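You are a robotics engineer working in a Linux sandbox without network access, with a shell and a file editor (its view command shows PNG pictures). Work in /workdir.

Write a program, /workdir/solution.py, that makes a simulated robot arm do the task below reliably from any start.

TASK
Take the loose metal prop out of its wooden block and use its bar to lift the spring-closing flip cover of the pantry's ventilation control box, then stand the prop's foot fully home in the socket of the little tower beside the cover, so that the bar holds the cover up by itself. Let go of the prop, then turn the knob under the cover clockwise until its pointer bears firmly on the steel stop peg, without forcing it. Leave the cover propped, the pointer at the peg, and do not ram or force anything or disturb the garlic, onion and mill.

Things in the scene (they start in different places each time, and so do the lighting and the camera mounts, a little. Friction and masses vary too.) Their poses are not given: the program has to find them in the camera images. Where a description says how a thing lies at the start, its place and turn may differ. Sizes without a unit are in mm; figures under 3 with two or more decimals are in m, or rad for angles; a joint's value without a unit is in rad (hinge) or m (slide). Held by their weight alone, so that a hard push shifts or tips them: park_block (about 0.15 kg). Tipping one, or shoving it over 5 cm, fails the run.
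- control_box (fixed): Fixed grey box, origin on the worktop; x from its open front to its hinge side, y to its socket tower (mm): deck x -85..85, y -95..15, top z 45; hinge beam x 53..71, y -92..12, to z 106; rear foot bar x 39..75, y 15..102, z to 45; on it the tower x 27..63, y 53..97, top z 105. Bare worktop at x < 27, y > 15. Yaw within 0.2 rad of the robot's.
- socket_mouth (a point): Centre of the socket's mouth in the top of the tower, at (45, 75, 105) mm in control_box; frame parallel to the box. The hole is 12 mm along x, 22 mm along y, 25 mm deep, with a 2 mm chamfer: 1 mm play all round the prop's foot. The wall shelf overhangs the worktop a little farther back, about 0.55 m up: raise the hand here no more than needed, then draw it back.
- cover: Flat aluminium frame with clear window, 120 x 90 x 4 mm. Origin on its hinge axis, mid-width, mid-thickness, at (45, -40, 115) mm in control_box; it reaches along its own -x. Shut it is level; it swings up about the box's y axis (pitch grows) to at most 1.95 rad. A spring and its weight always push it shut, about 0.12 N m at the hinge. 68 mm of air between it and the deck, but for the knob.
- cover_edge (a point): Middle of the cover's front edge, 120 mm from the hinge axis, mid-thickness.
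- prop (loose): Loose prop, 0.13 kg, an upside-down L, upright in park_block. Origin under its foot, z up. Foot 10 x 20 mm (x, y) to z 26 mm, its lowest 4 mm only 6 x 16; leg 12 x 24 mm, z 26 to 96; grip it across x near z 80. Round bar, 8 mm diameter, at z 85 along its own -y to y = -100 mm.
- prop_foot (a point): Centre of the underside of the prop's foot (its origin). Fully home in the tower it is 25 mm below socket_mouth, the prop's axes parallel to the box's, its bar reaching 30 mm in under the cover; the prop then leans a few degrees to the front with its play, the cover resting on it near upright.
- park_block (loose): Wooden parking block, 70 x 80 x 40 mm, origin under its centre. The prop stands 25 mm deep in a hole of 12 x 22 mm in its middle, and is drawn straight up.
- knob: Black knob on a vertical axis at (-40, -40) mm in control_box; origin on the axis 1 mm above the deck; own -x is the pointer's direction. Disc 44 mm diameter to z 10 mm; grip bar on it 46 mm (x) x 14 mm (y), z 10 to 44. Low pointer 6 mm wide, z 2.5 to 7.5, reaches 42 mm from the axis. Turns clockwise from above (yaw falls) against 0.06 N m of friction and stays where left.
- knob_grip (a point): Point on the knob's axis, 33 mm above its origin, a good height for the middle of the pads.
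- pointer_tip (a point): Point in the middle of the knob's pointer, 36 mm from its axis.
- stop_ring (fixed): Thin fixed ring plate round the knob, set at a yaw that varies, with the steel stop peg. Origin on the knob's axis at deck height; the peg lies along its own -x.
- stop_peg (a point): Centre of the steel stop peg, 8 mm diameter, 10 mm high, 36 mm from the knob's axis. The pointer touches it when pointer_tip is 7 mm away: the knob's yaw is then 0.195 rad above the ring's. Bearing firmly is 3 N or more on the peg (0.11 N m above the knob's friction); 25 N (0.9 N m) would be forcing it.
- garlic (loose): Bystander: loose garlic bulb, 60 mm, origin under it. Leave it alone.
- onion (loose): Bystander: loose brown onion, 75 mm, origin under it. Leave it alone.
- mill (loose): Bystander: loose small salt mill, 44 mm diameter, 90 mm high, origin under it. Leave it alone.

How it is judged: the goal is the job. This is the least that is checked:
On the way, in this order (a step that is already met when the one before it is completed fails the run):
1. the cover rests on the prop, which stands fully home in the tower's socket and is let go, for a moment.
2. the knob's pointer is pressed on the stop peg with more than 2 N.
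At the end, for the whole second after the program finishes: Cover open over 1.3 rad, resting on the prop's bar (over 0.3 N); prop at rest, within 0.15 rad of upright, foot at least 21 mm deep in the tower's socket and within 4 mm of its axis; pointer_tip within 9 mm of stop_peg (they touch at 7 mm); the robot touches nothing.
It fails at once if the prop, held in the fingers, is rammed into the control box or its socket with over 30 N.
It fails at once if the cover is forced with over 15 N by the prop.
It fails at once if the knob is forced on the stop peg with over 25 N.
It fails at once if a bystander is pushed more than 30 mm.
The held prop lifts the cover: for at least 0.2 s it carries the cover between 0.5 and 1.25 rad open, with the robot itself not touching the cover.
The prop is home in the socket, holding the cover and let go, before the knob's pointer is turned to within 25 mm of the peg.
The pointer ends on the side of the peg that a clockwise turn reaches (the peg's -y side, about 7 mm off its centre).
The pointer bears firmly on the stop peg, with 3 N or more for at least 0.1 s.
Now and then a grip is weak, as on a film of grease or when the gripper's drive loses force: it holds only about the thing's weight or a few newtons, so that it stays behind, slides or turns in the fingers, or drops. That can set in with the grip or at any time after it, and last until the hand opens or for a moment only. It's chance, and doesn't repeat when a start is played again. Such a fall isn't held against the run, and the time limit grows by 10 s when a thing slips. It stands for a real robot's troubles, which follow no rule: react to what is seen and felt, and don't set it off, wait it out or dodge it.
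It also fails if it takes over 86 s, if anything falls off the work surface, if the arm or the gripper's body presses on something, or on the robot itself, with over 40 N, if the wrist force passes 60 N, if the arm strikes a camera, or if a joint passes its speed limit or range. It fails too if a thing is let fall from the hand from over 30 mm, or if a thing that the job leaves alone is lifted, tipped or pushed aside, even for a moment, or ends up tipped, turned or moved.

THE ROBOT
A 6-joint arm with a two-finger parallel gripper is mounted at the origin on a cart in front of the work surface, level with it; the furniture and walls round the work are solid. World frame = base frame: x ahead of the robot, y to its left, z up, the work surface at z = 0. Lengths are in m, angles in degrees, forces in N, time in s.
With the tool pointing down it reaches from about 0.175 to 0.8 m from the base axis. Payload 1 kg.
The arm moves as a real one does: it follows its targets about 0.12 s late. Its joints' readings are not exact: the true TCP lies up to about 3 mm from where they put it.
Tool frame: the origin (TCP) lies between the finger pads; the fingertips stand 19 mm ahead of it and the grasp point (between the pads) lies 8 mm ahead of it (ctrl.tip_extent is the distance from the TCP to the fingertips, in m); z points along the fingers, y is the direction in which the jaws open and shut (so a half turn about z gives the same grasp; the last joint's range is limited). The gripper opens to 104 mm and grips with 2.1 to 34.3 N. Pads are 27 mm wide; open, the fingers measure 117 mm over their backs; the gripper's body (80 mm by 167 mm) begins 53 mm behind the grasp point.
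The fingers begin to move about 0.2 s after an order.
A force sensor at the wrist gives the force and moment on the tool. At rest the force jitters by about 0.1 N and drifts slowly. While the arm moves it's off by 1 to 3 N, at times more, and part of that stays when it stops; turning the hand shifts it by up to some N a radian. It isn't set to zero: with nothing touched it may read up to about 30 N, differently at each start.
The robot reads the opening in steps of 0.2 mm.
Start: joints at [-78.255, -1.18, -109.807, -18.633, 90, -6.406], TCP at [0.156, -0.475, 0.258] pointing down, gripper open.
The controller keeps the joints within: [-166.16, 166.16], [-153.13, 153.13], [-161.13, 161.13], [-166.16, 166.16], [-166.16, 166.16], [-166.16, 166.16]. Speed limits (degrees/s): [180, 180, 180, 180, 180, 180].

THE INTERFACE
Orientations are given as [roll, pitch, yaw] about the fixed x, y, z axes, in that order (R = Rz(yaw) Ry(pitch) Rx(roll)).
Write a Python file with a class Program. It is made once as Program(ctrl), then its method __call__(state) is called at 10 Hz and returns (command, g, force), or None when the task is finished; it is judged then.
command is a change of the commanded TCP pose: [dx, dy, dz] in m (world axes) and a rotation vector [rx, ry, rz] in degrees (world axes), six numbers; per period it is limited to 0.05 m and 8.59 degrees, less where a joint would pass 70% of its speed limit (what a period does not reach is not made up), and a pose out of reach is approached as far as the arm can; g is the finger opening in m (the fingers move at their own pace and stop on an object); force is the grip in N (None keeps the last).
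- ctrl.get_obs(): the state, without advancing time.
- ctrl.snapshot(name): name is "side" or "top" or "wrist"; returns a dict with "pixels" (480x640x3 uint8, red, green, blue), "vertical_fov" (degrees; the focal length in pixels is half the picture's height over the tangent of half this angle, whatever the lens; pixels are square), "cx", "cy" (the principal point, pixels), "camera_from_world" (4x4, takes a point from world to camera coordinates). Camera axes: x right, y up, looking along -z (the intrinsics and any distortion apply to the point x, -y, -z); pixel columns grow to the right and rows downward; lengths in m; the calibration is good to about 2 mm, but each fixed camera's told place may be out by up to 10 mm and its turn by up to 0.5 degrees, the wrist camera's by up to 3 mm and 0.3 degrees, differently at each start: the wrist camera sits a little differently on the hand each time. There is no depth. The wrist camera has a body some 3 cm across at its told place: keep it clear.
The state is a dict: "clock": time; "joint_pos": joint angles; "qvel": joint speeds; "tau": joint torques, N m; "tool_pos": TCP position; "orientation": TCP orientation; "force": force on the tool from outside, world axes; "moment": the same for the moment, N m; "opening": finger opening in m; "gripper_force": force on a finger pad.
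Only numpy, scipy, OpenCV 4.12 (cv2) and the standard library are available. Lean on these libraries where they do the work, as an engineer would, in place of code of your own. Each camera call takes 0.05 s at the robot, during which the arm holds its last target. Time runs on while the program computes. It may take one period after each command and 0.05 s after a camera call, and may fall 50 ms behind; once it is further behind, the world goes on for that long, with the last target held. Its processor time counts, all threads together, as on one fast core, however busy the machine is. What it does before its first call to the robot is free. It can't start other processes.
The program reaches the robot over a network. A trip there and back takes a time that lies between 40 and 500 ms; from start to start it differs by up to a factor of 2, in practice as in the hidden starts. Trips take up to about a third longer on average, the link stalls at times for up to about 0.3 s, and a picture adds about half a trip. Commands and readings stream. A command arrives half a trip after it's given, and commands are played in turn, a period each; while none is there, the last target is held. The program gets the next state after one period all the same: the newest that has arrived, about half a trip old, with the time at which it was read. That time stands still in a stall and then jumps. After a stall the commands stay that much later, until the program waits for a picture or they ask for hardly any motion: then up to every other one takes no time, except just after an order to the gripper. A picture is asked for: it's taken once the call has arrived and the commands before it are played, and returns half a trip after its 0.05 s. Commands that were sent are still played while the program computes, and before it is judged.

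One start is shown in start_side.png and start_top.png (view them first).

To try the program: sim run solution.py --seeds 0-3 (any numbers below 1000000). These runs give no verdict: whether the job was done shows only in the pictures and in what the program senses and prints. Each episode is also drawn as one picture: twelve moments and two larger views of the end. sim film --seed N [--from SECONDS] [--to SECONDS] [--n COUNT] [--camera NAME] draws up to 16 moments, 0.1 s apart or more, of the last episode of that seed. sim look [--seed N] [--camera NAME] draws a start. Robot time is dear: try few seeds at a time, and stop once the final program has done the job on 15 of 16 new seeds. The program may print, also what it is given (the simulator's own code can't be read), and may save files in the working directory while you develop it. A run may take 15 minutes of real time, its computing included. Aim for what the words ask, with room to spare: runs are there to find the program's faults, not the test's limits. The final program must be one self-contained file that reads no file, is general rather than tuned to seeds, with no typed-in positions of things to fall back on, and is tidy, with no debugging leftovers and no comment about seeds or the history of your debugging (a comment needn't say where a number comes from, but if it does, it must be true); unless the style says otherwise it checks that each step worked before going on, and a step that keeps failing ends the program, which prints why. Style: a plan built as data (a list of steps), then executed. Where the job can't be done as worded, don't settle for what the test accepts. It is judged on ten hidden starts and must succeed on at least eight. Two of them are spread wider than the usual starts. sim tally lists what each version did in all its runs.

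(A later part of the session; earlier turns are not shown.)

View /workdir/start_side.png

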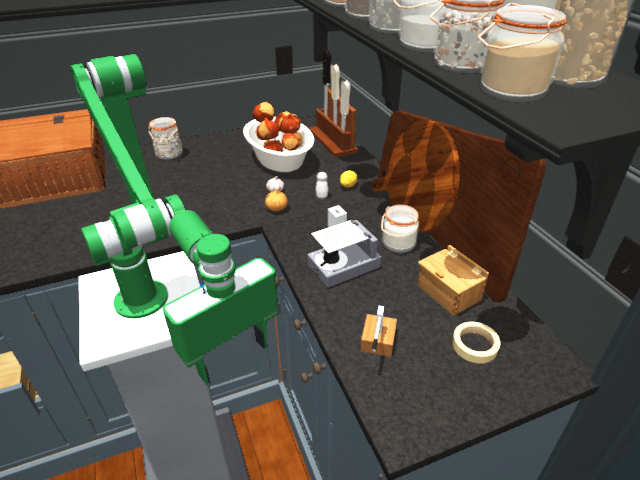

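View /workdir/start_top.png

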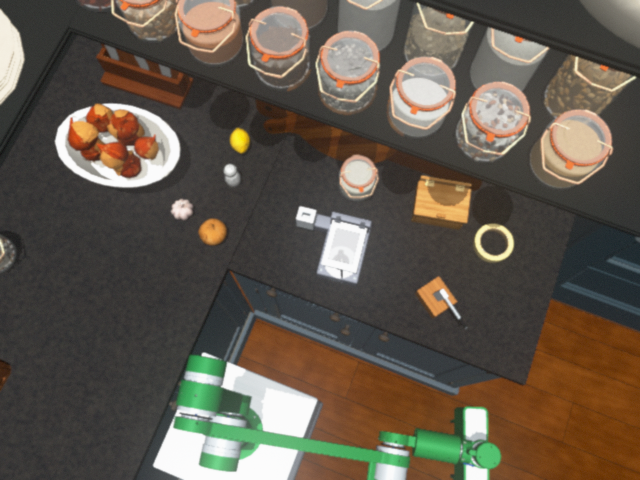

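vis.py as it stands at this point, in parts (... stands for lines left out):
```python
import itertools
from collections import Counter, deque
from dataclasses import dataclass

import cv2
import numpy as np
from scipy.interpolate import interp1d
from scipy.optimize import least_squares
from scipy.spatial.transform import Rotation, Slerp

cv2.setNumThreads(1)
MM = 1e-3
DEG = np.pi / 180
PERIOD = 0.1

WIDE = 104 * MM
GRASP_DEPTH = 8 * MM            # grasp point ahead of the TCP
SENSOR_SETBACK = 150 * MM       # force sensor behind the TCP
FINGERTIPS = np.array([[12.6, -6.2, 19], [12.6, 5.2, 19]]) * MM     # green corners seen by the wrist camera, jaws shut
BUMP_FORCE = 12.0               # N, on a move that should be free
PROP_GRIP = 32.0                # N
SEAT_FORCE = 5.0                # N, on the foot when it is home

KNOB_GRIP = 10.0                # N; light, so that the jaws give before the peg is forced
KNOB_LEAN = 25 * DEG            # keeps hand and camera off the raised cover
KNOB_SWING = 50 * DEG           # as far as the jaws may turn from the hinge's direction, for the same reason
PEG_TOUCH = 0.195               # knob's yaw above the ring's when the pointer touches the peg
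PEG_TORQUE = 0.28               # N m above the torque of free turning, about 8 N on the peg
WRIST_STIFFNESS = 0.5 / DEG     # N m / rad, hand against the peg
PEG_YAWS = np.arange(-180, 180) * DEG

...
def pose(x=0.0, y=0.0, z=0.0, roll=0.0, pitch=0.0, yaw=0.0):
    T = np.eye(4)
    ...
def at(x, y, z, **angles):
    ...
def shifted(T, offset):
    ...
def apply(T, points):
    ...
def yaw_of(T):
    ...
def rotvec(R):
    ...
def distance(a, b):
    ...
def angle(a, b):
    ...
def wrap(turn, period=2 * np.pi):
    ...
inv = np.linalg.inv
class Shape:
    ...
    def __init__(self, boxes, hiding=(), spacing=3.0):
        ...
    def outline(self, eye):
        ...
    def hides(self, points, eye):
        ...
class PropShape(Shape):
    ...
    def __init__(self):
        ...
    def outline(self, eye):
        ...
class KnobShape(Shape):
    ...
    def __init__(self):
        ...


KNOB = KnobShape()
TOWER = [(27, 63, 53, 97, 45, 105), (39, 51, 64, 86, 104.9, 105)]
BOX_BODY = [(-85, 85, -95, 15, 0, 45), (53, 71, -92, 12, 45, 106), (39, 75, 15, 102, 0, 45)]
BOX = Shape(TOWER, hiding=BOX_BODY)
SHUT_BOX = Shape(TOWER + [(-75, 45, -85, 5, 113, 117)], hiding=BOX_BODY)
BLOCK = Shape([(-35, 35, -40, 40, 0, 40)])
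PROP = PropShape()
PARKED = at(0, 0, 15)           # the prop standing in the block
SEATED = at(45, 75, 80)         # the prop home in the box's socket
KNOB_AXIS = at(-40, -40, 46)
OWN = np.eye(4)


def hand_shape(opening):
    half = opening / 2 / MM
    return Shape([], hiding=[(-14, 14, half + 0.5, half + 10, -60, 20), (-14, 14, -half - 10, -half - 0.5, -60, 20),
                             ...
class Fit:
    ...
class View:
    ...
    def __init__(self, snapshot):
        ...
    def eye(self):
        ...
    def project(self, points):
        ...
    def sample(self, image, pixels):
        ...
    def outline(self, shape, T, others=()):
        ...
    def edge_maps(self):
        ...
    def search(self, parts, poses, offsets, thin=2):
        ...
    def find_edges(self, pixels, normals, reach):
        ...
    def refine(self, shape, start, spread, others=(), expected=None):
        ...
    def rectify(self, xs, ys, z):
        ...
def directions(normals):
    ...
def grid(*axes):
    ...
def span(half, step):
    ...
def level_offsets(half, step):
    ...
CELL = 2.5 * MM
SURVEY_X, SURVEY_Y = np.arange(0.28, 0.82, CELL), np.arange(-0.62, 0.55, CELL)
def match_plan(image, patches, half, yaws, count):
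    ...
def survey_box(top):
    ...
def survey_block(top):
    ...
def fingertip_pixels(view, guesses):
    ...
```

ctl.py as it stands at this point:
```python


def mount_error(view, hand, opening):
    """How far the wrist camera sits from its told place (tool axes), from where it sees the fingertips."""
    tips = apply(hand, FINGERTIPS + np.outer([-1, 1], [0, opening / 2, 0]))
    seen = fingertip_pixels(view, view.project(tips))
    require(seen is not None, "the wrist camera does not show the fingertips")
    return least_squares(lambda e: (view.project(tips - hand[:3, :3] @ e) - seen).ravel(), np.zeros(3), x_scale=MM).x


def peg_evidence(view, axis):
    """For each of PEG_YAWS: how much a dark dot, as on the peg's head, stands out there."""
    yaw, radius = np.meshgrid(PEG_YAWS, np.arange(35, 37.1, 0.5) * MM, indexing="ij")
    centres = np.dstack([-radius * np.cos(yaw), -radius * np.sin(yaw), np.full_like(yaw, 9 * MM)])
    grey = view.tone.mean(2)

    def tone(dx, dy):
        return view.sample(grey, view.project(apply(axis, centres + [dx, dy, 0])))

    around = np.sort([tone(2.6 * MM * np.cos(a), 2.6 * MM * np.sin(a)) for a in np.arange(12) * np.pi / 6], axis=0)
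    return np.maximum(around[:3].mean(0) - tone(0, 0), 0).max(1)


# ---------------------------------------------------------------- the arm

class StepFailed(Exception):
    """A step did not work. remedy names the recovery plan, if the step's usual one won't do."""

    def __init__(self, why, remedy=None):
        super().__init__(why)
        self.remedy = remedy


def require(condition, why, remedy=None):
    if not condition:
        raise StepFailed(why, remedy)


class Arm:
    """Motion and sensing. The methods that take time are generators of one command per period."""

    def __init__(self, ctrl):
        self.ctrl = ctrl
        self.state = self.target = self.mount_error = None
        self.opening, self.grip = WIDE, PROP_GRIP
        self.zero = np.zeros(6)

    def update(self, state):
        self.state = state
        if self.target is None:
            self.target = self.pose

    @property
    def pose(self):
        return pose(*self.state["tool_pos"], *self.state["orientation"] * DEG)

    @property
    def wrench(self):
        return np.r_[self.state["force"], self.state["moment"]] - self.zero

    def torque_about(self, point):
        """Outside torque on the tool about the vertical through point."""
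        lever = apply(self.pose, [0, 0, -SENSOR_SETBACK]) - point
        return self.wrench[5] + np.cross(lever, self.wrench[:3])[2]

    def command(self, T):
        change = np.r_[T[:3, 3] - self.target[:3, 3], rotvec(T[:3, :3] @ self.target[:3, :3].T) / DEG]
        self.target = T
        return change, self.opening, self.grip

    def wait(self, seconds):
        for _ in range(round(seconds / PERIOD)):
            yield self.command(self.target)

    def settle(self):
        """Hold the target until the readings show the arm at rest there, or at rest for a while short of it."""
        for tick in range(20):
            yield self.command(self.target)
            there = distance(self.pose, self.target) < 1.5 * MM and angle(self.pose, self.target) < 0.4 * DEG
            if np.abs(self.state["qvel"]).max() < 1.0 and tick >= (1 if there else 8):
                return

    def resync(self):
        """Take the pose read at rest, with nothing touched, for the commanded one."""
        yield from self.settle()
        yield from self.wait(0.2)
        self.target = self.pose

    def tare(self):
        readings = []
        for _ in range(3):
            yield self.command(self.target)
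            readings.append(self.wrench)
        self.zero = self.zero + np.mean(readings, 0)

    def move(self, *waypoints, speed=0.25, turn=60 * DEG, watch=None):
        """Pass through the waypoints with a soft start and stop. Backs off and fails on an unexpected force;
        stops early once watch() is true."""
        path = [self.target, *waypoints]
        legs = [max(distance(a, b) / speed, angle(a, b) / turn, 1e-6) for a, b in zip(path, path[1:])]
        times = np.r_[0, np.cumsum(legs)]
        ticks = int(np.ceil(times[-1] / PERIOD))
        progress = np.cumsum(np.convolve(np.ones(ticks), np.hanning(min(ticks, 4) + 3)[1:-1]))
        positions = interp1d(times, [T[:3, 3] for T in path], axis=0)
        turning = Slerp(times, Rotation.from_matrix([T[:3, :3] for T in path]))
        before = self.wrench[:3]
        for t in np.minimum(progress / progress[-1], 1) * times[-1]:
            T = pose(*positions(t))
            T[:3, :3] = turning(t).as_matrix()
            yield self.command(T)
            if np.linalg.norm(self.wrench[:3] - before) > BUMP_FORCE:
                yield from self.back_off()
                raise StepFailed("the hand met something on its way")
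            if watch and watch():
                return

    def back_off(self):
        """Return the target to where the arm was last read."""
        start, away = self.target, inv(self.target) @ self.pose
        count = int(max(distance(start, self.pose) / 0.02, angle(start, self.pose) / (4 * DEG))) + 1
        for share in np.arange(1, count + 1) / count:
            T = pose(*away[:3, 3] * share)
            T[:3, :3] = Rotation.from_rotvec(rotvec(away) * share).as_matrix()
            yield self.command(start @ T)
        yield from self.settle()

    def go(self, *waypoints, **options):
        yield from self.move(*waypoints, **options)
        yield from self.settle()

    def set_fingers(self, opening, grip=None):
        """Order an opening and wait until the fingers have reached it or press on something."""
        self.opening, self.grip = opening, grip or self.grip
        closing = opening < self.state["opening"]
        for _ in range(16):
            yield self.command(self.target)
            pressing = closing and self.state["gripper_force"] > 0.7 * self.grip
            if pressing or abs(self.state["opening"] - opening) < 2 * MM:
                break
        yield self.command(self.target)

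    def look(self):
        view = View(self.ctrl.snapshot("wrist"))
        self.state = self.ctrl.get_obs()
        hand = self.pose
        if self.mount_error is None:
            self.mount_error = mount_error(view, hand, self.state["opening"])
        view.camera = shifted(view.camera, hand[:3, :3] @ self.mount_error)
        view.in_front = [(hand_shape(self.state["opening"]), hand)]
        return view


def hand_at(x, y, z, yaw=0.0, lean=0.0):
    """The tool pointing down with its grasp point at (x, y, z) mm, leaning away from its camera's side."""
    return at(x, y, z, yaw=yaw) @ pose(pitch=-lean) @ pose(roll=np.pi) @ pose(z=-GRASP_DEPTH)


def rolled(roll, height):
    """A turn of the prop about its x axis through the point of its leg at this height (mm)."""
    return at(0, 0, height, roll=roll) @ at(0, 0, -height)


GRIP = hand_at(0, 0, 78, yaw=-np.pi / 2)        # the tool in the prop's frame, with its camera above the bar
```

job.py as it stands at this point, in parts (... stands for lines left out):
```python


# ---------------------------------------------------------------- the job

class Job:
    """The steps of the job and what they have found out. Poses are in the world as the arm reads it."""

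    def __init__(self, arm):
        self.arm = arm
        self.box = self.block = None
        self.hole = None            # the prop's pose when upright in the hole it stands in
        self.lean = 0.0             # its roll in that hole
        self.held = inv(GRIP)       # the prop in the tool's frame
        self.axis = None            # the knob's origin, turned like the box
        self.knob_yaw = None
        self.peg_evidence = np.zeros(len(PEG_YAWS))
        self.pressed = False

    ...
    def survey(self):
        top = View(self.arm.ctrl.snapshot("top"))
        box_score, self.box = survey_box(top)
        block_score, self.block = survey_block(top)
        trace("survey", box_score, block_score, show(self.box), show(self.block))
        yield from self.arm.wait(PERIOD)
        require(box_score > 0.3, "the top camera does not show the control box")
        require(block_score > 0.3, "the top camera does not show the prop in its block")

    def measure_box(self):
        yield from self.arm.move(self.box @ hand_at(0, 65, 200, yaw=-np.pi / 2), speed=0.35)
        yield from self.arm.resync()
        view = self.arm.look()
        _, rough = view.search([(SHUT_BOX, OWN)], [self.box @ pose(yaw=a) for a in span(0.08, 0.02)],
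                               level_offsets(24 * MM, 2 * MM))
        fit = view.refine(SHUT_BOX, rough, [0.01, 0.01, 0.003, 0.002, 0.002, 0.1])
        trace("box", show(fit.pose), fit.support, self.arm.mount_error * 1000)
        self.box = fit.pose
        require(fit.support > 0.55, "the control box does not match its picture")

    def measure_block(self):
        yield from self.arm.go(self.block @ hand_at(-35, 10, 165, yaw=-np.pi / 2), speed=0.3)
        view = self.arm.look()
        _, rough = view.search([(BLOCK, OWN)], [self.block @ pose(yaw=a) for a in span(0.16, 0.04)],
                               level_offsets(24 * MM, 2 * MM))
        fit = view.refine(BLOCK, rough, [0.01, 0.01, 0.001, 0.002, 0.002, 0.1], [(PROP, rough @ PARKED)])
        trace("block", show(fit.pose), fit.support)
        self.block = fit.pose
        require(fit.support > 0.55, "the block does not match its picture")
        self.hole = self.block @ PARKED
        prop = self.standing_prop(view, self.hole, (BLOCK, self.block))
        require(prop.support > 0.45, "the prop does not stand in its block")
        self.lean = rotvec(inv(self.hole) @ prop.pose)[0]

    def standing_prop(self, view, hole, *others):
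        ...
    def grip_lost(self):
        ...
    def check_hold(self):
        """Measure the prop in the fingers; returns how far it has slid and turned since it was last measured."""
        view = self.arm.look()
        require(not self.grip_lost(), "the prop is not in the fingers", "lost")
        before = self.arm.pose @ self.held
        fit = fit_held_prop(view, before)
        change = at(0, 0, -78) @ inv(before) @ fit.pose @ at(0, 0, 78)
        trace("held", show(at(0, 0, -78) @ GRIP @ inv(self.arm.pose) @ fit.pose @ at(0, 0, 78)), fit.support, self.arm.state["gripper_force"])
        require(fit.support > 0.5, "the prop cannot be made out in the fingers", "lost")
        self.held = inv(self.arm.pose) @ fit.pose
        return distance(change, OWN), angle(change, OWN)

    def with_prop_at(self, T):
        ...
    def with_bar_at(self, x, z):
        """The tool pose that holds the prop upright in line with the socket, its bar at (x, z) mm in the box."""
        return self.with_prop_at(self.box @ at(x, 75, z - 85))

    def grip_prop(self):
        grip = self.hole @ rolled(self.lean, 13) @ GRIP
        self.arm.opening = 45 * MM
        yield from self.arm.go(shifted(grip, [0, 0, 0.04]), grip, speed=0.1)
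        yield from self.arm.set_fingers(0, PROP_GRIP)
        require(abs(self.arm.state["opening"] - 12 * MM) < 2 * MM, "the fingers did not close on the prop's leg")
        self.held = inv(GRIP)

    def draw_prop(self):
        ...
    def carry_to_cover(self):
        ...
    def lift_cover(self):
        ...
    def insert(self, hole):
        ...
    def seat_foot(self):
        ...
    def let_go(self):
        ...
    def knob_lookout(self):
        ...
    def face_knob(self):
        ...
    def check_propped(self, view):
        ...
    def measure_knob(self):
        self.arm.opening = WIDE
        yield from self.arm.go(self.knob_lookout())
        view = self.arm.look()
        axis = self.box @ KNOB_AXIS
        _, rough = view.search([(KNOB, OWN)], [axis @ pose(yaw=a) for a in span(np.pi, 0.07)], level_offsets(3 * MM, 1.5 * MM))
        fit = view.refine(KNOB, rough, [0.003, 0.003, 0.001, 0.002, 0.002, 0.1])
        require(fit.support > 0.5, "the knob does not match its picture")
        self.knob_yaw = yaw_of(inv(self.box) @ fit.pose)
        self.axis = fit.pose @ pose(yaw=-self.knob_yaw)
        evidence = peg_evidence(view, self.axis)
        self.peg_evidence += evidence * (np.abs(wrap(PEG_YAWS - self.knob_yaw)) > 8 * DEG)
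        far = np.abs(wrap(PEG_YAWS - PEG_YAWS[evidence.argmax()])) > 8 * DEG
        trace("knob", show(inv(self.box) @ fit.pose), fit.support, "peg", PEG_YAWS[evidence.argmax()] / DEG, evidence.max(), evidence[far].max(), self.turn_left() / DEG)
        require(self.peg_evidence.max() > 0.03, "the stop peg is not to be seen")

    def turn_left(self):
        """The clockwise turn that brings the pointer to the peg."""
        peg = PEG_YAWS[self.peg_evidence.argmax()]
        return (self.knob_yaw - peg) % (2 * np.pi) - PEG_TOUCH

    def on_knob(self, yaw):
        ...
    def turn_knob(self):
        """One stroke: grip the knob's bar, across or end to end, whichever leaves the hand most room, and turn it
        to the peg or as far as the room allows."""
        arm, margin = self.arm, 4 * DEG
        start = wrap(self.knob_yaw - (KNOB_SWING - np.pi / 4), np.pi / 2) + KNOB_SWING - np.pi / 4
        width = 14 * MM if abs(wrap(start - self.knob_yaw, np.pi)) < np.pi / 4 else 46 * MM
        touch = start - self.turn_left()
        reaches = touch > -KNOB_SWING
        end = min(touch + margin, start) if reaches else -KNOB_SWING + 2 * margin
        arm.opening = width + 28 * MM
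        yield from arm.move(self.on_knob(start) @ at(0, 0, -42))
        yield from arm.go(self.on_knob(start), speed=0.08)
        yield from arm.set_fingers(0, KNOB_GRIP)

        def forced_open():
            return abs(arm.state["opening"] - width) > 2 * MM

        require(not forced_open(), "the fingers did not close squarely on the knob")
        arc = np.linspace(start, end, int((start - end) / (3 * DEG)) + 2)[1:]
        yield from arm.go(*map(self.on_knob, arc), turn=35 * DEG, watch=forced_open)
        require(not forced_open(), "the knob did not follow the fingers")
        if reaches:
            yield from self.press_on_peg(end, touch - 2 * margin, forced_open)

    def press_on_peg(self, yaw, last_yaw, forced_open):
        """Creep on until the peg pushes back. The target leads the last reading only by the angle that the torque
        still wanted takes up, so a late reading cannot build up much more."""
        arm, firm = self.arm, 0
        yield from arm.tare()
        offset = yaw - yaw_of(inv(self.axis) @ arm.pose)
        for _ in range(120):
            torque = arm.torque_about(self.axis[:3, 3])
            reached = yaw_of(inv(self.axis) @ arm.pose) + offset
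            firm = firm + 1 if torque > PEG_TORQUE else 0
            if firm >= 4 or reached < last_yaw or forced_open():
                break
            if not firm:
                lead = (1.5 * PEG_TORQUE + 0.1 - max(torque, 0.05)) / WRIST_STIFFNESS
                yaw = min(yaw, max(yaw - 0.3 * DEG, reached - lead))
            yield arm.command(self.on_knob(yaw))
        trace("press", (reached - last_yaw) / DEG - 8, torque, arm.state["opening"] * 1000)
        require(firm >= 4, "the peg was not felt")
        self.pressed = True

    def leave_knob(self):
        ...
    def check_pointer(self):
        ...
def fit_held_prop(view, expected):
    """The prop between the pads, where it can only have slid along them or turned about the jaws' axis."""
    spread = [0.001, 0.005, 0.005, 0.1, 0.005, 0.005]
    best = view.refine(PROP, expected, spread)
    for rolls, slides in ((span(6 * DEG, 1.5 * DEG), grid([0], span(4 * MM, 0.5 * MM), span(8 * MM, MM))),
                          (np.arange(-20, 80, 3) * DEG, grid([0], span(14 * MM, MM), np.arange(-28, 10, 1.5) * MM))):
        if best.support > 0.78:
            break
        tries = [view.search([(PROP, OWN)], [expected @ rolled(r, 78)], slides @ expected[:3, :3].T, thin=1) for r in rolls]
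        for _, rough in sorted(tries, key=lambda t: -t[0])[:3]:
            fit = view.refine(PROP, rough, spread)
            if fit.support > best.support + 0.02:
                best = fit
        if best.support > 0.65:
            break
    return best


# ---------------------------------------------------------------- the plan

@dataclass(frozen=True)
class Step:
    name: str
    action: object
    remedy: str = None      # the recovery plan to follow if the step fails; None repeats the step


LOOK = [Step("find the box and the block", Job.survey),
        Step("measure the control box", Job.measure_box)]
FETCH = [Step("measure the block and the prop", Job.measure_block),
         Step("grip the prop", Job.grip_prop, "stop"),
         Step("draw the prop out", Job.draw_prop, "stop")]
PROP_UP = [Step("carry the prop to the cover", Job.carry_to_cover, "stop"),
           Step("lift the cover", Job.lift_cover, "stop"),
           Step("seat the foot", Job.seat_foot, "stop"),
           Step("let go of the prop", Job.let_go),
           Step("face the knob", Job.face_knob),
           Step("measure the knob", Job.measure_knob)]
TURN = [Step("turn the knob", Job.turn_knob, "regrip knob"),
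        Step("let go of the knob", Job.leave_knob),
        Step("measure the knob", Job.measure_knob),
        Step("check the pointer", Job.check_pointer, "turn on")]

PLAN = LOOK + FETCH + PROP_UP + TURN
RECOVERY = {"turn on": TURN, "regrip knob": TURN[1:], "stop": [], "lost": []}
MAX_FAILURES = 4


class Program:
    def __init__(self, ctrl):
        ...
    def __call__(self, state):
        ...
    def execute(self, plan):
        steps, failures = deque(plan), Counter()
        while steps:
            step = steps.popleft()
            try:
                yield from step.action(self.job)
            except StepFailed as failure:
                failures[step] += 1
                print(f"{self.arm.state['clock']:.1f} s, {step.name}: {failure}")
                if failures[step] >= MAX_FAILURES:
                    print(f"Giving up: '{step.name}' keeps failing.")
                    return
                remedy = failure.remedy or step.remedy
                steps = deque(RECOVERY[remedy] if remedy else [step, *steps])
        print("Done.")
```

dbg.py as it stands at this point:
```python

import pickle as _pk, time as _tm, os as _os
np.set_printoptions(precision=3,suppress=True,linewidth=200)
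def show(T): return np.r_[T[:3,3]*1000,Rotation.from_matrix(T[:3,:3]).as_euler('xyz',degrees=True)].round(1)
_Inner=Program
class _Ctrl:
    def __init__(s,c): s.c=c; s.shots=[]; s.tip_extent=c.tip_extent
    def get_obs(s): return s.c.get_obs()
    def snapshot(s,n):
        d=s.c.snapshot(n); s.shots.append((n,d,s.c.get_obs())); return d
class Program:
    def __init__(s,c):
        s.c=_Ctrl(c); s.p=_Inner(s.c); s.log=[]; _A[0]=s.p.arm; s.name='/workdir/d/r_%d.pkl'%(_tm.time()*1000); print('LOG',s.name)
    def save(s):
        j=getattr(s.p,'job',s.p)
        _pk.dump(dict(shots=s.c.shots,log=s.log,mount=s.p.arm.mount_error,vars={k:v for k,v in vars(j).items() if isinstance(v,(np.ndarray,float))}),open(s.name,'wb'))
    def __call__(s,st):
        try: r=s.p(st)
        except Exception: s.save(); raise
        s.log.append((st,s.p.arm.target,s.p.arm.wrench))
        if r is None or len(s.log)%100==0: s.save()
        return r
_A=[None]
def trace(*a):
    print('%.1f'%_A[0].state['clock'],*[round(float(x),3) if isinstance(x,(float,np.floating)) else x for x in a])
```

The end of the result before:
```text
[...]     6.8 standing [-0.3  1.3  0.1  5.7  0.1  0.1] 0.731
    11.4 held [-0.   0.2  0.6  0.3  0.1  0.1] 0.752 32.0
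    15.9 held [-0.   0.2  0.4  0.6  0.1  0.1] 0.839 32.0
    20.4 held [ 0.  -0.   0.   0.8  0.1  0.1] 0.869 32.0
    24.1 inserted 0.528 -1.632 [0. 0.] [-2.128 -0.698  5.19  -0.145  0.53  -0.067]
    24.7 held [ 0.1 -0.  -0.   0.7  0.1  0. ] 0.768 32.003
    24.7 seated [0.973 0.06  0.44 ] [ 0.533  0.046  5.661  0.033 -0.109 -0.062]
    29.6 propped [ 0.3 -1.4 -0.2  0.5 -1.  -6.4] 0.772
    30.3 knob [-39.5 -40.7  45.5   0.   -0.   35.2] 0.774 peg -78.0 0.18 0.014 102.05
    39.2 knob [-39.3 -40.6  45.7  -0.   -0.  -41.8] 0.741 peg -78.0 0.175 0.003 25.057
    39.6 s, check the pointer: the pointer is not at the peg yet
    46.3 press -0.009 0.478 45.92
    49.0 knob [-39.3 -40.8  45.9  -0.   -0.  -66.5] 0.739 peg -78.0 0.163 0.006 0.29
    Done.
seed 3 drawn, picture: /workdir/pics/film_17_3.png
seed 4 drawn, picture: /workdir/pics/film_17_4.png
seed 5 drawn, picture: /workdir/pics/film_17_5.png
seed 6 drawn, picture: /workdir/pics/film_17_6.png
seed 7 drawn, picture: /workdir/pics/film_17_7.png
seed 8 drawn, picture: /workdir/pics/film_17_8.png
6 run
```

```bash
cd /workdir; cat > t6.py <<'E'
exec(open('t3.py').read())
L=np.array([[0,.0139,.208],[0,.0139,.3523],[0,.0139,.3626],[0,.0139,.0802],[0,-.0934,.0802],[0,-.0934,0]])
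for f in sorted(glob.glob('d/r_*'))[2:]:
    D=pickle.load(open(f,'rb'));Q=np.array([x[0]['joint_pos'] for x in D['log']]);print(show(D['vars']['box'])[[0,1,5]],Q.min(0).round(),Q.max(0).round(),np.diff([x[0]['clock'] for x in D['log']]).max())
Q=np.radians([x[0]['joint_pos'] for x in D['log']]);P=np.array([x[0]['tool_pos'] for x in D['log']])
def chain(q):
    r=Rotation.identity();Rs=[]
    for a,k,x in zip('zyyyzy',(1,1,-1,1,1,-1),q): r=r*Rotation.from_euler(a,k*x);Rs.append(r.as_matrix())
    return Rs
E=np.array([[0,-1,0],[0,0,-1],[1,0,0.]])
A=np.vstack([np.hstack(chain(q)) for q in Q[::5]]);x=np.linalg.lstsq(A,P[::5].ravel(),rcond=1e-6)[0]
def fk(q):
    Rs=chain(q);T=np.eye(4);T[:3,:3]=Rs[-1]@E;T[:3,3]=np.hstack(Rs)@x;return T
print(x.reshape(6,3))
def ik(T,q):
    return least_squares(lambda q:np.r_[(fk(q)-T)[:3,3]*5,rotvec(inv(T)@fk(q))],q).x
for bx,by,yw in [(.44,0,0),(.46,-.1,.2),(.46,.1,-.2),(.48,.02,-.15),(.62,.15,.2)]:
    B=pose(bx,by,yaw=yw)
    for nm,T in [('look',hand_at(-65,-20,135,0,KNOB_LEAN)),('via',hand_at(-80,0,195,-.26,.26))]+[('k%d'%y,hand_at(-40,-40,79,y*DEG,KNOB_LEAN)@at(0,0,-42)) for y in (-50,0,50)]+[('front',hand_at(-93,75,92,-np.pi/2))]:
        q=ik(B@T,Q[330]);Rs=chain(q);print(bx,by,nm,(q/DEG).round(),(np.hstack(Rs[:3])@x[:9]).round(3))
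E
python3 t6.py
```

```text
[511.1  27.6   9.1] [ -78.  -22. -144.  -97.   78.  -77.] [   6.   23. -105.  -18.  114.   87.] 0.45830000000000126
[484.2  22.9  -8.8] [ -78.  -21. -149. -101.   70.  -57.] [  8.  33. -89. -18. 111. 107.] 0.5417
[545.7  22.7  -8.8] [ -78.  -18. -139.  -95.   71.  -55.] [  7.  25. -95. -18. 111. 106.] 0.5
[554.1  30.6   1.4] [ -78.  -17. -137.  -94.   74.  -65.] [  6.  26. -95. -18. 113.  95.] 0.4666999999999959
[526.9  28.6  -2.8] [ -78.  -19. -142.  -97.   73.  -61.] [  7.  23. -99. -18. 112. 100.] 0.5167000000000002
[545.9  54.6  -4.8] [ -78.  -19. -139.  -95.   71.  -55.] [ 10.  32. -90. -18. 111. 105.] 0.5582999999999956
[533.8  30.7  -5.8] [ -78.  -18. -141.  -96.   71.  -58.] [  7.  36. -84. -18. 111. 103.] 0.45000000000000284
[591.5 143.    5.5] [ -78.  -20. -128.  -89.   72.  -55.] [ 17.  30. -82. -18. 111. 102.] 0.6082999999999998
[[-0.     0.014  0.208]
 [ 0.     0.014  0.352]
 [-0.     0.014  0.363]
 [ 0.     0.014  0.08 ]
 [ 0.    -0.093  0.08 ]
 [-0.    -0.093  0.   ]]
0.44 0 look [ -15.   -7. -156.  -84.   96.  -14.] [0.148 0.004 0.246]
0.44 0 via [  -8.  -28. -147.  -44.   88.    7.] [0.156 0.02  0.342]
0.44 0 k-50 [  -3.    0. -150.  -78.   72.   44.] [0.182 0.031 0.245]
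0.44 0 k0 [ -18.    1. -155.  -90.   98.  -17.] [ 0.156 -0.007  0.229]
0.44 0 k50 [ -28.   -6. -147.  -56.  114.  -77.] [ 0.188 -0.053  0.278]
0.44 0 front [   3.   -9. -147.  -48.   90.   93.] [0.188 0.052 0.287]
0.46 -0.1 look [ -34.   -2. -147.  -73.  108.  -43.] [ 0.185 -0.075  0.262]
0.46 -0.1 via [ -28.  -19. -142.  -46.   96.  -24.] [ 0.187 -0.052  0.346]
0.46 -0.1 k-50 [ -22.    9. -146.  -89.   83.   15.] [ 0.21  -0.042  0.228]
0.46 -0.1 k0 [ -35.    5. -145.  -78.  108.  -44.] [ 0.198 -0.09   0.245]
0.46 -0.1 k50 [ -39.    4. -130.  -39.  115. -101.] [ 0.248 -0.146  0.307]
0.46 -0.1 front [ -16.   -8. -146.  -48.   90.   62.] [ 0.196 -0.013  0.287]
0.46 0.1 look [  10.   -1. -150.  -83.   81.   19.] [0.169 0.071 0.248]
0.46 0.1 via [  13.  -17. -139.  -44.   81.   39.] [0.187 0.088 0.351]
0.46 0.1 k-50 [  15.    1. -140.  -58.   66.   75.] [0.215 0.101 0.276]
0.46 0.1 k0 [   6.    4. -151.  -90.   83.   16.] [0.17  0.06  0.228]
0.46 0.1 k50 [  -8.   -0. -151.  -78.  108.  -44.] [0.181 0.015 0.245]
0.46 0.1 front [  19.    4. -135.  -49.   90.  121.] [0.237 0.126 0.287]
0.48 0.02 look [  -6.    1. -150.  -86.   89.    3.] [0.185 0.023 0.244]
0.48 0.02 via [  -1.  -17. -141.  -47.   84.   22.] [0.199 0.04  0.345]
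0.48 0.02 k-50 [   2.    4. -142.  -69.   68.   59.] [0.227 0.051 0.258]
0.48 0.02 k0 [  -9.    7. -150.  -91.   90.   -1.] [0.19  0.011 0.226]
0.48 0.02 k50 [ -21.    1. -145.  -68.  112.  -60.] [ 0.208 -0.036  0.26 ]
0.48 0.02 front [   7.    2. -137.  -49.   90.  106.] [0.242 0.074 0.287]
0.62 0.15 look [   5.   21. -123.  -79.   93.   -6.] [0.336 0.074 0.244]
0.62 0.15 via [   9.    9. -116.  -50.   87.   12.] [0.341 0.098 0.343]
0.62 0.15 k-50 [  12.   25. -115.  -67.   71.   48.] [0.363 0.12  0.248]
0.62 0.15 k0 [   3.   25. -122.  -81.   93.   -8.] [0.346 0.061 0.226]
0.62 0.15 k50 [  -4.   23. -115.  -59.  113.  -64.] [0.383 0.013 0.263]
0.62 0.15 front [  16.   21. -112.  -44.   90.   95.] [0.363 0.147 0.287]
```

```bash
cd /workdir; python3 - <<'E'
s=open('vis.py').read()
s=s.replace("BLOCK = Shape(","COVER = Shape([(-120, 0, -45, 45, -2, 2)])\nBLOCK = Shape(").replace("KNOB_AXIS =","HINGE = at(45, -40, 115)\nKNOB_AXIS =")
s=s.replace("SEAT_FORCE =","GRIP_HEIGHT = 77                # mm up the prop's leg\nSEAT_FORCE =")
open('vis.py','w').write(s)
s=open('ctl.py').read()
s=s.replace("hand_at(0, 0, 78, yaw=-np.pi / 2)        #","hand_at(0, 0, GRIP_HEIGHT, yaw=-np.pi / 2)      #")
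s=s.replace('''def rolled(roll, height):
    """A turn of the prop about its x axis through the point of its leg at this height (mm)."""
    return at(0, 0, height, roll=roll) @ at(0, 0, -height)


''','')
s=s.replace('''def peg_evidence(''','''def tipped(height, **angles):
    """A turn of the prop about the point of its leg at this height (mm)."""
    return at(0, 0, height, **angles) @ at(0, 0, -height)


def fit_standing_prop(view, hole, holder):
    """The prop in a hole, where it leans and twists with its play."""
    leans = [hole @ tipped(13, roll=r, pitch=p, yaw=y)
             for r in (0, 0.035, 0.07, 0.1) for p in span(0.07, 0.035) for y in (-0.11, -0.05, 0)]
    _, rough = view.search([(PROP, OWN)], leans, level_offsets(2 * MM, MM))
    return view.refine(PROP, rough, [0.001, 0.001, 0.003, 0.05, 0.05, 0.05], [holder])


def fit_held_prop(view, expected):
    """The prop between the pads, where it can only have slid along them or turned about the jaws' axis.
    The search widens only while the match is poor."""
    spread = [0.001, 0.005, 0.005, 0.1, 0.005, 0.005]
    searches = [(0.78, span(6 * DEG, 1.5 * DEG), grid([0], span(4 * MM, 0.5 * MM), span(8 * MM, MM))),
                (0.65, np.arange(-21, 80, 3) * DEG, grid([0], span(14 * MM, MM), np.arange(-27, 10, 1.5) * MM))]
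    best = view.refine(PROP, expected, spread)
    for good_enough, rolls, slides in searches:
        if best.support > good_enough:
            break
        tries = [view.search([(PROP, OWN)], [expected @ tipped(GRIP_HEIGHT, roll=r)], slides @ expected[:3, :3].T, thin=1)
                 for r in rolls]
        fits = [view.refine(PROP, rough, spread) for _, rough in sorted(tries, key=lambda t: -t[0])[:3]]
        other = max(fits, key=lambda fit: fit.support)
        if other.support > best.support + 0.05:
            best = other
    return best


def cover_angle(view, box):
    """How far the cover stands open."""
    _, cover = view.search([(COVER, OWN)], [box @ HINGE @ pose(pitch=a) for a in np.arange(0, 113, 2) * DEG],
                           level_offsets(MM, MM))
    return rotvec(inv(box) @ cover)[1]


def peg_evidence(''')
open('ctl.py','w').write(s)
E
cat > job.py <<'E'


# ---------------------------------------------------------------- the job

class Job:
    """The steps of the job and what they have found out. Poses are in the world as the arm reads it."""

    def __init__(self, arm):
        self.arm = arm
        self.box = self.block = None
        self.hole = None            # the prop's pose when upright and home in the hole it stands in
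        self.lean = 0.0             # its roll in that hole
        self.held = inv(GRIP)       # the prop in the tool's frame
        self.cover = 0.0            # the cover's angle when last seen
        self.bar_under = False      # whether the bar is under the cover
        self.axis = None            # the knob's origin, turned like the box
        self.knob_yaw = None
        self.peg_evidence = np.zeros(len(PEG_YAWS))
        self.pressed = False

    # ---- finding things

    def survey(self):
        top = View(self.arm.ctrl.snapshot("top"))
        box_score, self.box = survey_box(top)
        block_score, self.block = survey_block(top)
        trace("survey", box_score, block_score)
        yield from self.arm.wait(PERIOD)
        require(box_score > 0.3, "the top camera does not show the control box")
        require(block_score > 0.3, "the top camera does not show the prop in its block")

    def measure_box(self):
        yield from self.arm.move(self.box @ hand_at(0, 65, 200, yaw=-np.pi / 2), speed=0.35)
        yield from self.arm.resync()
        view = self.arm.look()
        _, rough = view.search([(SHUT_BOX, OWN)], [self.box @ pose(yaw=a) for a in span(0.08, 0.02)],
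                               level_offsets(24 * MM, 2 * MM))
        fit = view.refine(SHUT_BOX, rough, [0.01, 0.01, 0.003, 0.002, 0.002, 0.1])
        trace("box", show(fit.pose), fit.support, self.arm.mount_error * 1000)
        self.box = fit.pose
        require(fit.support > 0.55, "the control box does not match its picture")

    def measure_block(self):
        self.arm.opening = WIDE
        yield from self.arm.go(self.block @ PARKED @ PROP_LOOKOUT, speed=0.3)
        view = self.arm.look()
        _, rough = view.search([(BLOCK, OWN)], [self.block @ pose(yaw=a) for a in span(0.16, 0.04)],
                               level_offsets(24 * MM, 2 * MM))
        fit = view.refine(BLOCK, rough, [0.01, 0.01, 0.001, 0.002, 0.002, 0.1], [(PROP, rough @ PARKED)])
        trace("block", show(fit.pose), fit.support)
        self.block = fit.pose
        require(fit.support > 0.55, "the block does not match its picture")
        self.find_standing(view, self.block @ PARKED, (BLOCK, self.block), "block")

    def find_standing(self, view, hole, holder, name):
        prop = fit_standing_prop(view, hole, holder)
        off = inv(hole) @ prop.pose
        trace("standing", name, show(off), prop.support)
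        require(prop.support > 0.5 and distance(off, OWN) < 5 * MM, f"the prop does not stand home in the {name}")
        self.hole, self.lean = hole, rotvec(off)[0]
        view.in_front.append((PROP, prop.pose))

    def find_prop_again(self):
        """With an empty hand, look for the prop in the nearer hole; returns the plan to go on with."""
        self.bar_under = False
        if self.nearer_block():
            yield from self.measure_block()
            return "pick"
        self.arm.opening = WIDE
        yield from self.arm.go(self.box @ SEATED @ PROP_LOOKOUT)
        view = self.arm.look()
        self.find_standing(view, self.box @ SEATED, (BOX, self.box), "socket")
        self.cover = cover_angle(view, self.box)
        return "knob" if self.cover > PROPPED else "pick"

    def nearer_block(self):
        here = self.arm.target[:2, 3]
        return np.linalg.norm(here - self.block[:2, 3]) < np.linalg.norm(here - (self.box @ SEATED)[:2, 3]) / 2

    # ---- the prop in the hand

    def grip_lost(self):
        return self.arm.state["opening"] < 7 * MM

    def check_hold(self):
        """Measure the prop in the fingers, and the cover if it is on the bar; returns whether the grip has held."""
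        view = self.arm.look()
        require(not self.grip_lost(), "the prop is no longer in the fingers", "lost")
        before = self.arm.pose @ self.held
        if self.bar_under:
            self.cover = cover_angle(view, self.box)
            view.in_front.append((COVER, self.box @ HINGE @ pose(pitch=self.cover)))
        fit = fit_held_prop(view, before)
        trace("held", show(at(0, 0, -GRIP_HEIGHT) @ GRIP @ inv(self.arm.pose) @ fit.pose @ at(0, 0, GRIP_HEIGHT)), fit.support, self.arm.state["gripper_force"], self.arm.state["opening"] * 1000, "cover", self.cover / DEG)
        require(fit.support > 0.45, "the prop cannot be made out in the fingers")
        self.held = inv(self.arm.pose) @ fit.pose
        slid = distance(before @ at(0, 0, GRIP_HEIGHT), fit.pose @ at(0, 0, GRIP_HEIGHT))
        return slid < 4 * MM and angle(before, fit.pose) < 4 * DEG and self.arm.state["gripper_force"] > PROP_GRIP / 2

    def with_prop_at(self, T):
        return T @ inv(self.held)

    def with_bar_at(self, x, z):
        """The tool pose that holds the prop upright in line with the socket, its bar at (x, z) mm in the box."""
        return self.with_prop_at(self.box @ at(x, 75, z - 85))

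    def arc(self, start, end):
        """Tool poses that take the bar round the hinge, from one elevation to another."""
        elevations = np.linspace(start, end, int(abs(end - start) / 0.1) + 2)
        radii = np.interp(elevations, [0, np.pi / 2], [100, 90])
        return [self.with_bar_at(45 - r * np.cos(a), 115 + r * np.sin(a)) for a, r in zip(elevations, radii)]

    def raised_over_box(self):
        """The present tool pose, raised as far as takes the prop's foot over the shut cover."""
        return shifted(self.arm.target, [0, 0, max(self.with_bar_at(0, 220)[2, 3] - self.arm.target[2, 3], 0)])

    def grip_prop(self):
        grip = self.hole @ tipped(13, roll=self.lean) @ GRIP
        self.arm.opening = 45 * MM
        yield from self.arm.go(shifted(grip, [0, 0, 0.04]), grip, speed=0.1)
        yield from self.arm.set_fingers(0, PROP_GRIP)
        self.held = inv(GRIP)
        require(abs(self.arm.state["opening"] - 12 * MM) < 2 * MM, "the fingers did not close on the prop's leg")
        require(self.arm.state["gripper_force"] > PROP_GRIP / 2, "the grip is weak")

    def draw_prop(self):
        upright = self.with_prop_at(self.hole)
        yield from self.arm.go(shifted(upright, [0, 0, MM]), shifted(upright, [0, 0, 0.035]), speed=0.035, turn=15 * DEG)
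        require(self.check_hold(), "the prop slipped in the fingers")

    def carry_to_cover(self):
        yield from self.arm.go(self.raised_over_box(), self.with_bar_at(-60, 220), self.with_bar_at(-93, 195),
                               self.with_bar_at(-93, 125), speed=0.2, watch=self.grip_lost)
        require(self.check_hold(), "the prop slipped in the fingers")

    def take_up_cover(self):
        self.bar_under = True
        yield from self.arm.go(self.with_bar_at(-93, 99), self.with_bar_at(-55, 99), *self.arc(0, ARC_STOPS[0]),
                               speed=0.07, watch=self.grip_lost)
        require(self.check_hold(), "the prop slipped under the cover's load")

    def raise_cover(self):
        for start, end in zip(ARC_STOPS, ARC_STOPS[1:]):
            yield from self.arm.go(*self.arc(start, end), speed=0.07, watch=self.grip_lost)
            self.check_cover_on_bar(end)

    def check_cover_on_bar(self, elevation):
        """A slip that leaves the cover on the bar is made up for by the next move."""
        self.check_hold()
        self.bar_under = self.cover > 0.2
        require(self.cover > elevation - 0.4, "the cover is not up on the bar")

    def insert(self, hole):
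        """Lower the foot from just above a hole until it bears, giving way to side forces. The target leads the
        last reading by a few mm at most, so that a late reading cannot build up a large force."""
        arm, home, height, aside = self.arm, self.with_prop_at(hole), 30 * MM, np.zeros(2)
        yield from arm.go(shifted(home, [0, 0, height]), speed=0.04)
        yield from arm.tare()
        for _ in range(90):
            reached = arm.pose[2, 3] - home[2, 3]
            if arm.wrench[2] > SEAT_FORCE or reached < -4 * MM or self.grip_lost():
                break
            side_force = arm.wrench[:2] - np.clip(arm.wrench[:2], -2, 2)
            aside = np.clip(aside + side_force * 0.06 * MM, -4 * MM, 4 * MM)
            lead = 2.2 * MM if reached < 3 * MM else 3.5 * MM
            height = min(height, max(height - 1.5 * MM, reached - lead))
            yield arm.command(shifted(home, [*aside, height]))
        trace("inserted", reached * 1000, height * 1000, aside * 1000, arm.wrench)
        yield from arm.go(shifted(home, [*aside, reached + 0.3 * MM]))
        self.check_hold()
        off = (inv(hole) @ arm.pose @ self.held)[:3, 3]
        trace("seated", off * 1000, arm.wrench)
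        require(off[2] < 3 * MM and np.hypot(*off[:2]) < 5 * MM, "the foot is not home in the hole")

    def seat_foot(self):
        yield from self.insert(self.box @ SEATED)
        self.bar_under = self.cover > PROPPED
        require(self.bar_under, "the cover is not up on the bar", "let go")

    def lift_foot_clear(self):
        yield from self.arm.go(shifted(self.arm.target, [0, 0, max(self.foot_height_short(), 0)]), speed=0.04)
        self.check_cover_on_bar(np.pi / 2)

    def foot_height_short(self):
        """How much higher the foot has to be to clear the tower."""
        return 0.118 - (inv(self.box) @ self.arm.target @ self.held)[2, 3]

    def lower_cover(self):
        """Take the cover down on the bar, if it is on it, and draw the bar out to the front."""
        if self.bar_under:
            if self.cover > PROPPED:
                yield from self.arm.move(shifted(self.arm.target, [0, 0, max(self.foot_height_short(), 0)]), speed=0.04)
            yield from self.arm.move(*self.arc(min(self.cover, np.pi / 2), -0.15), self.with_bar_at(-95, 100), speed=0.1)
            self.bar_under, self.cover = False, 0.0

    def stand_prop(self):
        """Stand the prop in the nearer hole for a fresh grip. If it has turned far in the fingers, the hand has
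        room to lean only at the tower."""
        at_block = self.nearer_block() and angle(self.held, inv(GRIP)) < 15 * DEG
        hole = self.block @ PARKED if at_block else self.box @ SEATED
        raised = self.arm.target if at_block else self.raised_over_box()
        above = self.with_prop_at(hole @ at(0, 0, 35 if at_block else 55))
        yield from self.arm.go(raised, above, speed=0.15, turn=40 * DEG, watch=self.grip_lost)
        self.check_hold()
        yield from self.insert(hole)

    def let_go(self):
        for opening in np.arange(14, 32, 3) * MM:
            self.arm.opening = opening
            yield from self.arm.wait(PERIOD)
        yield from self.arm.set_fingers(55 * MM)
        yield from self.arm.move(self.arm.target @ at(0, 0, -50), speed=0.12)

    # ---- the knob

    def face_knob(self):
        self.arm.opening = WIDE
        yield from self.arm.move(self.box @ hand_at(-50, 60, 210, yaw=-80 * DEG),
                                 self.box @ hand_at(-80, 0, 195, yaw=-15 * DEG, lean=15 * DEG), self.box @ KNOB_LOOKOUT)

    def measure_knob(self):
        """Find the pointer and the peg, and make sure of the propped cover in the same picture."""
        self.arm.opening = WIDE
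        yield from self.arm.go(self.box @ KNOB_LOOKOUT)
        view = self.arm.look()
        self.find_standing(view, self.box @ SEATED, (BOX, self.box), "socket")
        self.cover = cover_angle(view, self.box)
        require(self.cover > PROPPED, "the cover is not propped open")
        _, rough = view.search([(KNOB, OWN)], [self.box @ KNOB_AXIS @ pose(yaw=a) for a in span(np.pi, 0.07)],
                               level_offsets(3 * MM, 1.5 * MM))
        fit = view.refine(KNOB, rough, [0.003, 0.003, 0.001, 0.002, 0.002, 0.1])
        require(fit.support > 0.5, "the knob does not match its picture")
        self.knob_yaw = yaw_of(inv(self.box) @ fit.pose)
        self.axis = fit.pose @ pose(yaw=-self.knob_yaw)
        self.peg_evidence += peg_evidence(view, self.axis) * (np.abs(wrap(PEG_YAWS - self.knob_yaw)) > 8 * DEG)
        trace("knob", show(inv(self.box) @ fit.pose), fit.support, "peg", self.peg_evidence.max(), "left", self.turn_left() / DEG, "cover", self.cover / DEG)
        require(self.peg_evidence.max() > 0.03, "the stop peg is not to be seen")

    def turn_left(self):
        """The clockwise turn that brings the pointer to the peg."""
        peg = PEG_YAWS[self.peg_evidence.argmax()]
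        return (self.knob_yaw - peg) % (2 * np.pi) - PEG_TOUCH

    def pointer_home(self):
        return self.pressed and abs(self.turn_left()) < 2.5 * DEG

    def on_knob(self, yaw):
        return self.axis @ hand_at(0, 0, 33, yaw, KNOB_LEAN)

    def turn_knob(self):
        """One stroke: grip the knob's bar, across or end to end, whichever leaves the hand most room, and turn it
        to the peg or as far as the room allows."""
        arm, margin = self.arm, 4 * DEG
        start = KNOB_SWING - (KNOB_SWING - self.knob_yaw) % (np.pi / 2)
        width = 14 * MM if abs(wrap(start - self.knob_yaw, np.pi)) < np.pi / 4 else 46 * MM
        touch = start - self.turn_left()
        reaches_peg = touch > -KNOB_SWING
        end = min(touch + margin, start) if reaches_peg else -KNOB_SWING + 2 * margin
        arm.opening = width + 28 * MM
        yield from arm.move(self.on_knob(start) @ at(0, 0, -42))
        yield from arm.go(self.on_knob(start), speed=0.08)
        yield from arm.set_fingers(0, KNOB_GRIP)

        def askew():
            return abs(arm.state["opening"] - width) > 1.5 * MM

        require(not askew(), "the fingers did not close squarely on the knob")
        yaws = np.linspace(start, end, int((start - end) / (3 * DEG)) + 2)[1:]
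        yield from arm.go(*map(self.on_knob, yaws), turn=35 * DEG, watch=askew)
        require(not askew(), "the knob did not follow the fingers")
        if reaches_peg:
            yield from self.press_on_peg(end, touch - 2 * margin, askew)

    def press_on_peg(self, yaw, last_yaw, askew):
        """Creep on until the peg pushes back. The target leads the last reading only by the angle that the torque
        still wanted takes up, so that a late reading cannot build up much more."""
        arm, firm_since = self.arm, None
        yield from arm.tare()
        offset = yaw - yaw_of(inv(self.axis) @ arm.pose)
        for _ in range(120):
            torque = arm.torque_about(self.axis[:3, 3])
            reached = yaw_of(inv(self.axis) @ arm.pose) + offset
            if torque > PEG_TORQUE:
                firm_since = firm_since or arm.state["clock"]
                if arm.state["clock"] - firm_since > 0.35:
                    trace("press", (reached - last_yaw) / DEG - 8, torque, arm.state["opening"] * 1000)
                    self.pressed = True
                    return
            elif reached < last_yaw or askew():
                break
            else:
                firm_since = None
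                lead = (1.75 * PEG_TORQUE - max(torque, 0.05)) / WRIST_STIFFNESS
                yaw = min(yaw, max(yaw - 0.25 * DEG, reached - lead))
            yield arm.command(self.on_knob(yaw))
        raise StepFailed("the peg was not felt")

    def leave_knob(self):
        yield from self.arm.set_fingers(min(self.arm.state["opening"] + 28 * MM, WIDE))
        yield from self.arm.move(self.arm.target @ at(0, 0, -42), speed=0.12)

    def check_pointer(self):
        yield from self.arm.wait(PERIOD)
        require(self.pointer_home(), "the pointer does not bear on the peg")


# ---------------------------------------------------------------- the plan

@dataclass(frozen=True)
class Step:
    name: str
    action: Callable            # a generator method of Job; it may return the name of the plan to go on with
    remedies: tuple = ()        # the plan to follow after its first, second, ... failure; the next one ends the run
    skip_if: Callable = None


AGAIN = ("again", "again")
REGRIP = ("regrip prop",) * 3

LOOK = [Step("find the box and the block", Job.survey, AGAIN),
        Step("measure the control box", Job.measure_box, AGAIN),
        Step("measure the block and the prop", Job.measure_block, AGAIN)]
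PICK = [Step("grip the prop", Job.grip_prop, ("let go",) * 3),
        Step("draw the prop out", Job.draw_prop, REGRIP)]
LIFT = [Step("carry the prop to the cover", Job.carry_to_cover, REGRIP),
        Step("take the cover up on the bar", Job.take_up_cover, REGRIP),
        Step("raise the cover", Job.raise_cover, REGRIP)]
LET_GO = Step("let go of the prop", Job.let_go)
SEAT = [Step("seat the foot in the socket", Job.seat_foot, ("seat again", "regrip prop", "seat again")), LET_GO]
MEASURE_KNOB = Step("check the prop and measure the knob", Job.measure_knob, AGAIN, Job.pointer_home)
STROKE = [Step("turn the knob", Job.turn_knob, ("regrip knob",) * 3, Job.pointer_home),
          Step("let go of the knob", Job.leave_knob, (), Job.pointer_home),
          MEASURE_KNOB]
TURN = STROKE * 3 + [Step("check the pointer", Job.check_pointer, ("turn again",))]
KNOB_WORK = [Step("face the knob", Job.face_knob), MEASURE_KNOB] + TURN
FIND_AGAIN = Step("find the prop again", Job.find_prop_again, ("again",))

PLANS = {
    "whole job": LOOK + PICK + LIFT + SEAT + KNOB_WORK,
    "pick": PICK + LIFT + SEAT + KNOB_WORK,
    "knob": KNOB_WORK,
    "seat again": [Step("lift the foot clear", Job.lift_foot_clear, REGRIP)] + SEAT + KNOB_WORK,
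    "regrip prop": [Step("lower the cover", Job.lower_cover),
                    Step("stand the prop in a hole", Job.stand_prop, AGAIN), LET_GO, FIND_AGAIN],
    "let go": [LET_GO, FIND_AGAIN],
    "lost": [LET_GO, FIND_AGAIN],
    "regrip knob": STROKE[1:] + TURN,
    "turn again": TURN,
}


class Program:
    def __init__(self, ctrl):
        self.arm = Arm(ctrl)
        self.job = Job(self.arm)
        self.commands = self.execute(PLANS["whole job"])

    def __call__(self, state):
        self.arm.update(state)
        return next(self.commands, None)

    def execute(self, plan):
        steps, failures = deque(plan), Counter()
        while steps:
            step = steps.popleft()
            if step.skip_if and step.skip_if(self.job):
                continue
            try:
                sequel = yield from step.action(self.job)
            except StepFailed as failure:
                print(f"{self.arm.state['clock']:.1f} s, {step.name}: {failure}")
                if failures[step] >= len(step.remedies):
                    print(f"Giving up: could not {step.name}.")
                    return
                sequel = failure.remedy or step.remedies[failures[step]]
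                failures[step] += 1
            if sequel:
                steps = deque([step, *steps] if sequel == "again" else PLANS[sequel])
        print("Done: the cover is propped and the pointer is at the peg.")
E
python3 - <<'E'
s=open('/workdir/job.py').read()
# the pointer counts as home only once it has been seen there after the press
s=s.replace("""        self.pressed = False
""","""        self.pressed = False        # whether the pointer has borne firmly on the peg
        self.home = False           # whether it has been seen there since
""")
s=s.replace("""        require(self.peg_evidence.max() > 0.03, "the stop peg is not to be seen")
""","""        require(self.peg_evidence.max() > 0.03, "the stop peg is not to be seen")
        self.home = self.pressed and abs(self.turn_left()) < 2.5 * DEG
""")
s=s.replace("        return self.pressed and abs(self.turn_left()) < 2.5 * DEG\n","        return self.home\n")
s=s.replace('"lost")','"let go")').replace('    "lost": [LET_GO, FIND_AGAIN],\n','')
open('/workdir/job.py','w').write(s)
s=open('/workdir/vis.py').read()
s=s.replace("from dataclasses import dataclass\n","from dataclasses import dataclass\nfrom typing import Callable\n")
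s=s.replace("\nKNOB_GRIP =","ARC_STOPS = (0.1, 1.0, np.pi / 2)   # the bar's elevations about the hinge at which the hold is checked\nPROPPED = 1.3                   # the cover's least angle on the seated prop\n\nKNOB_GRIP =")
open('/workdir/vis.py','w').write(s)
s=open('/workdir/ctl.py').read()
s+="""PROP_LOOKOUT = hand_at(-35, 10, 150, yaw=-np.pi / 2)    # in the prop's frame
KNOB_LOOKOUT = hand_at(-65, -20, 135, lean=KNOB_LEAN)   # in the box's frame
"""
open('/workdir/ctl.py','w').write(s)
s=open('/workdir/dbg.py').read()
s=s.replace("        s.log.append((st,","""        if FAULT and r is not None:
            t0,dur,force,op=FAULT
            if st['clock']>t0 and not getattr(s,'over',0):
                if r[1]>0.013 and getattr(s,'on',0) or st['clock']>t0+dur: s.over=1
                elif r[1]==0: s.on=1; r=(r[0],op,force)
        s.log.append((st,""")
open('/workdir/dbg.py','w').write(s)
E
echo 'cat vis.py ctl.py job.py dbg.py > ${2:-dev.py}; echo "FAULT=${1:-None}" >> ${2:-dev.py}' > mk.sh
cat > t7.py <<'E'
exec(open('t3.py').read())
for f in sorted(glob.glob('d/r_*'))[2:]:
    D,V=load(f);B=D['vars']['box'];t=time.process_time()
    print([round(cover_angle(V[i],B)/DEG) for i in (0,3,4,5,6,-1)],time.process_time()-t,end=' ');t=time.process_time()
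    f=fit_standing_prop(V[-1],B@SEATED,(BOX,B));print(show(inv(B@SEATED)@f.pose),round(f.support,2),end=' ');K=D['vars']['block']
    f=fit_standing_prop(V[1],K@PARKED,(BLOCK,K));print(show(inv(K@PARKED)@f.pose),round(f.support,2),time.process_time()-t,round(fit_standing_prop(V[0],B@SEATED,(BOX,B)).support,2))
E
python3 t7.py
```

```text
[0, 2, 94, 106, 84, 84] 0.647357226 [-1.7 -2.   0.3 -0.1 -0.2 -6.9] 0.72 [-0.7  0.7 -0.6  6.   0.2  0.6] 0.78 0.2729140240000001 0.35
[0, 2, 94, 72, 84, 84] 0.474809622 [-1.1 -2.5  0.7 -0.1 -0.4 -6.9] 0.77 [-0.   1.4  1.4  5.7  0.4 -0.3] 0.79 0.37182135699999996 0.32
[0, 0, 94, 110, 86, 84] 0.613580276 [ 0.6 -1.7  0.6  0.4 -1.9 -6.6] 0.81 [-1.8  1.4 -0.2  5.9  1.5  0.2] 0.84 0.3451733889999993 0.37
[0, 0, 94, 108, 84, 84] 0.5498429300000005 [-2.  -1.7  0.  -0.1 -0.  -6.8] 0.71 [-0.3  1.5  0.2  6.1 -0.3  0.7] 0.87 0.40598121900000006 0.33
[0, 0, 94, 100, 84, 84] 0.5612769880000004 [ 0.3 -1.7  0.4  0.1 -1.7 -6.6] 0.75 [ 2.4  1.8  0.6  6.3 -2.3  0.5] 0.79 0.4899245490000004 0.27
[0, 2, 84, 110, 84, 84] 0.460358244 [-1.6 -2.1  0.9  0.3 -0.2 -7. ] 0.73 [-0.3  1.3 -0.6  6.1  0.3  0.1] 0.73 0.41510247300000014 0.27
[0, 0, 94, 112, 84, 84] 0.4444942909999998 [ 0.5 -2.   0.9  0.1 -1.9 -6.7] 0.69 [ 0.   0.9 -0.2  5.8  0.8 -0.4] 0.79 0.37263689700000135 0.32
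[0, 0, 94, 112, 86, 86] 0.5790383749999997 [ 1.3 -2.2  1.1  0.2 -2.3 -6.6] 0.72 [-0.3  1.2  0.3  5.7  0.   0.1] 0.73 0.38780616000000023 0.4
```

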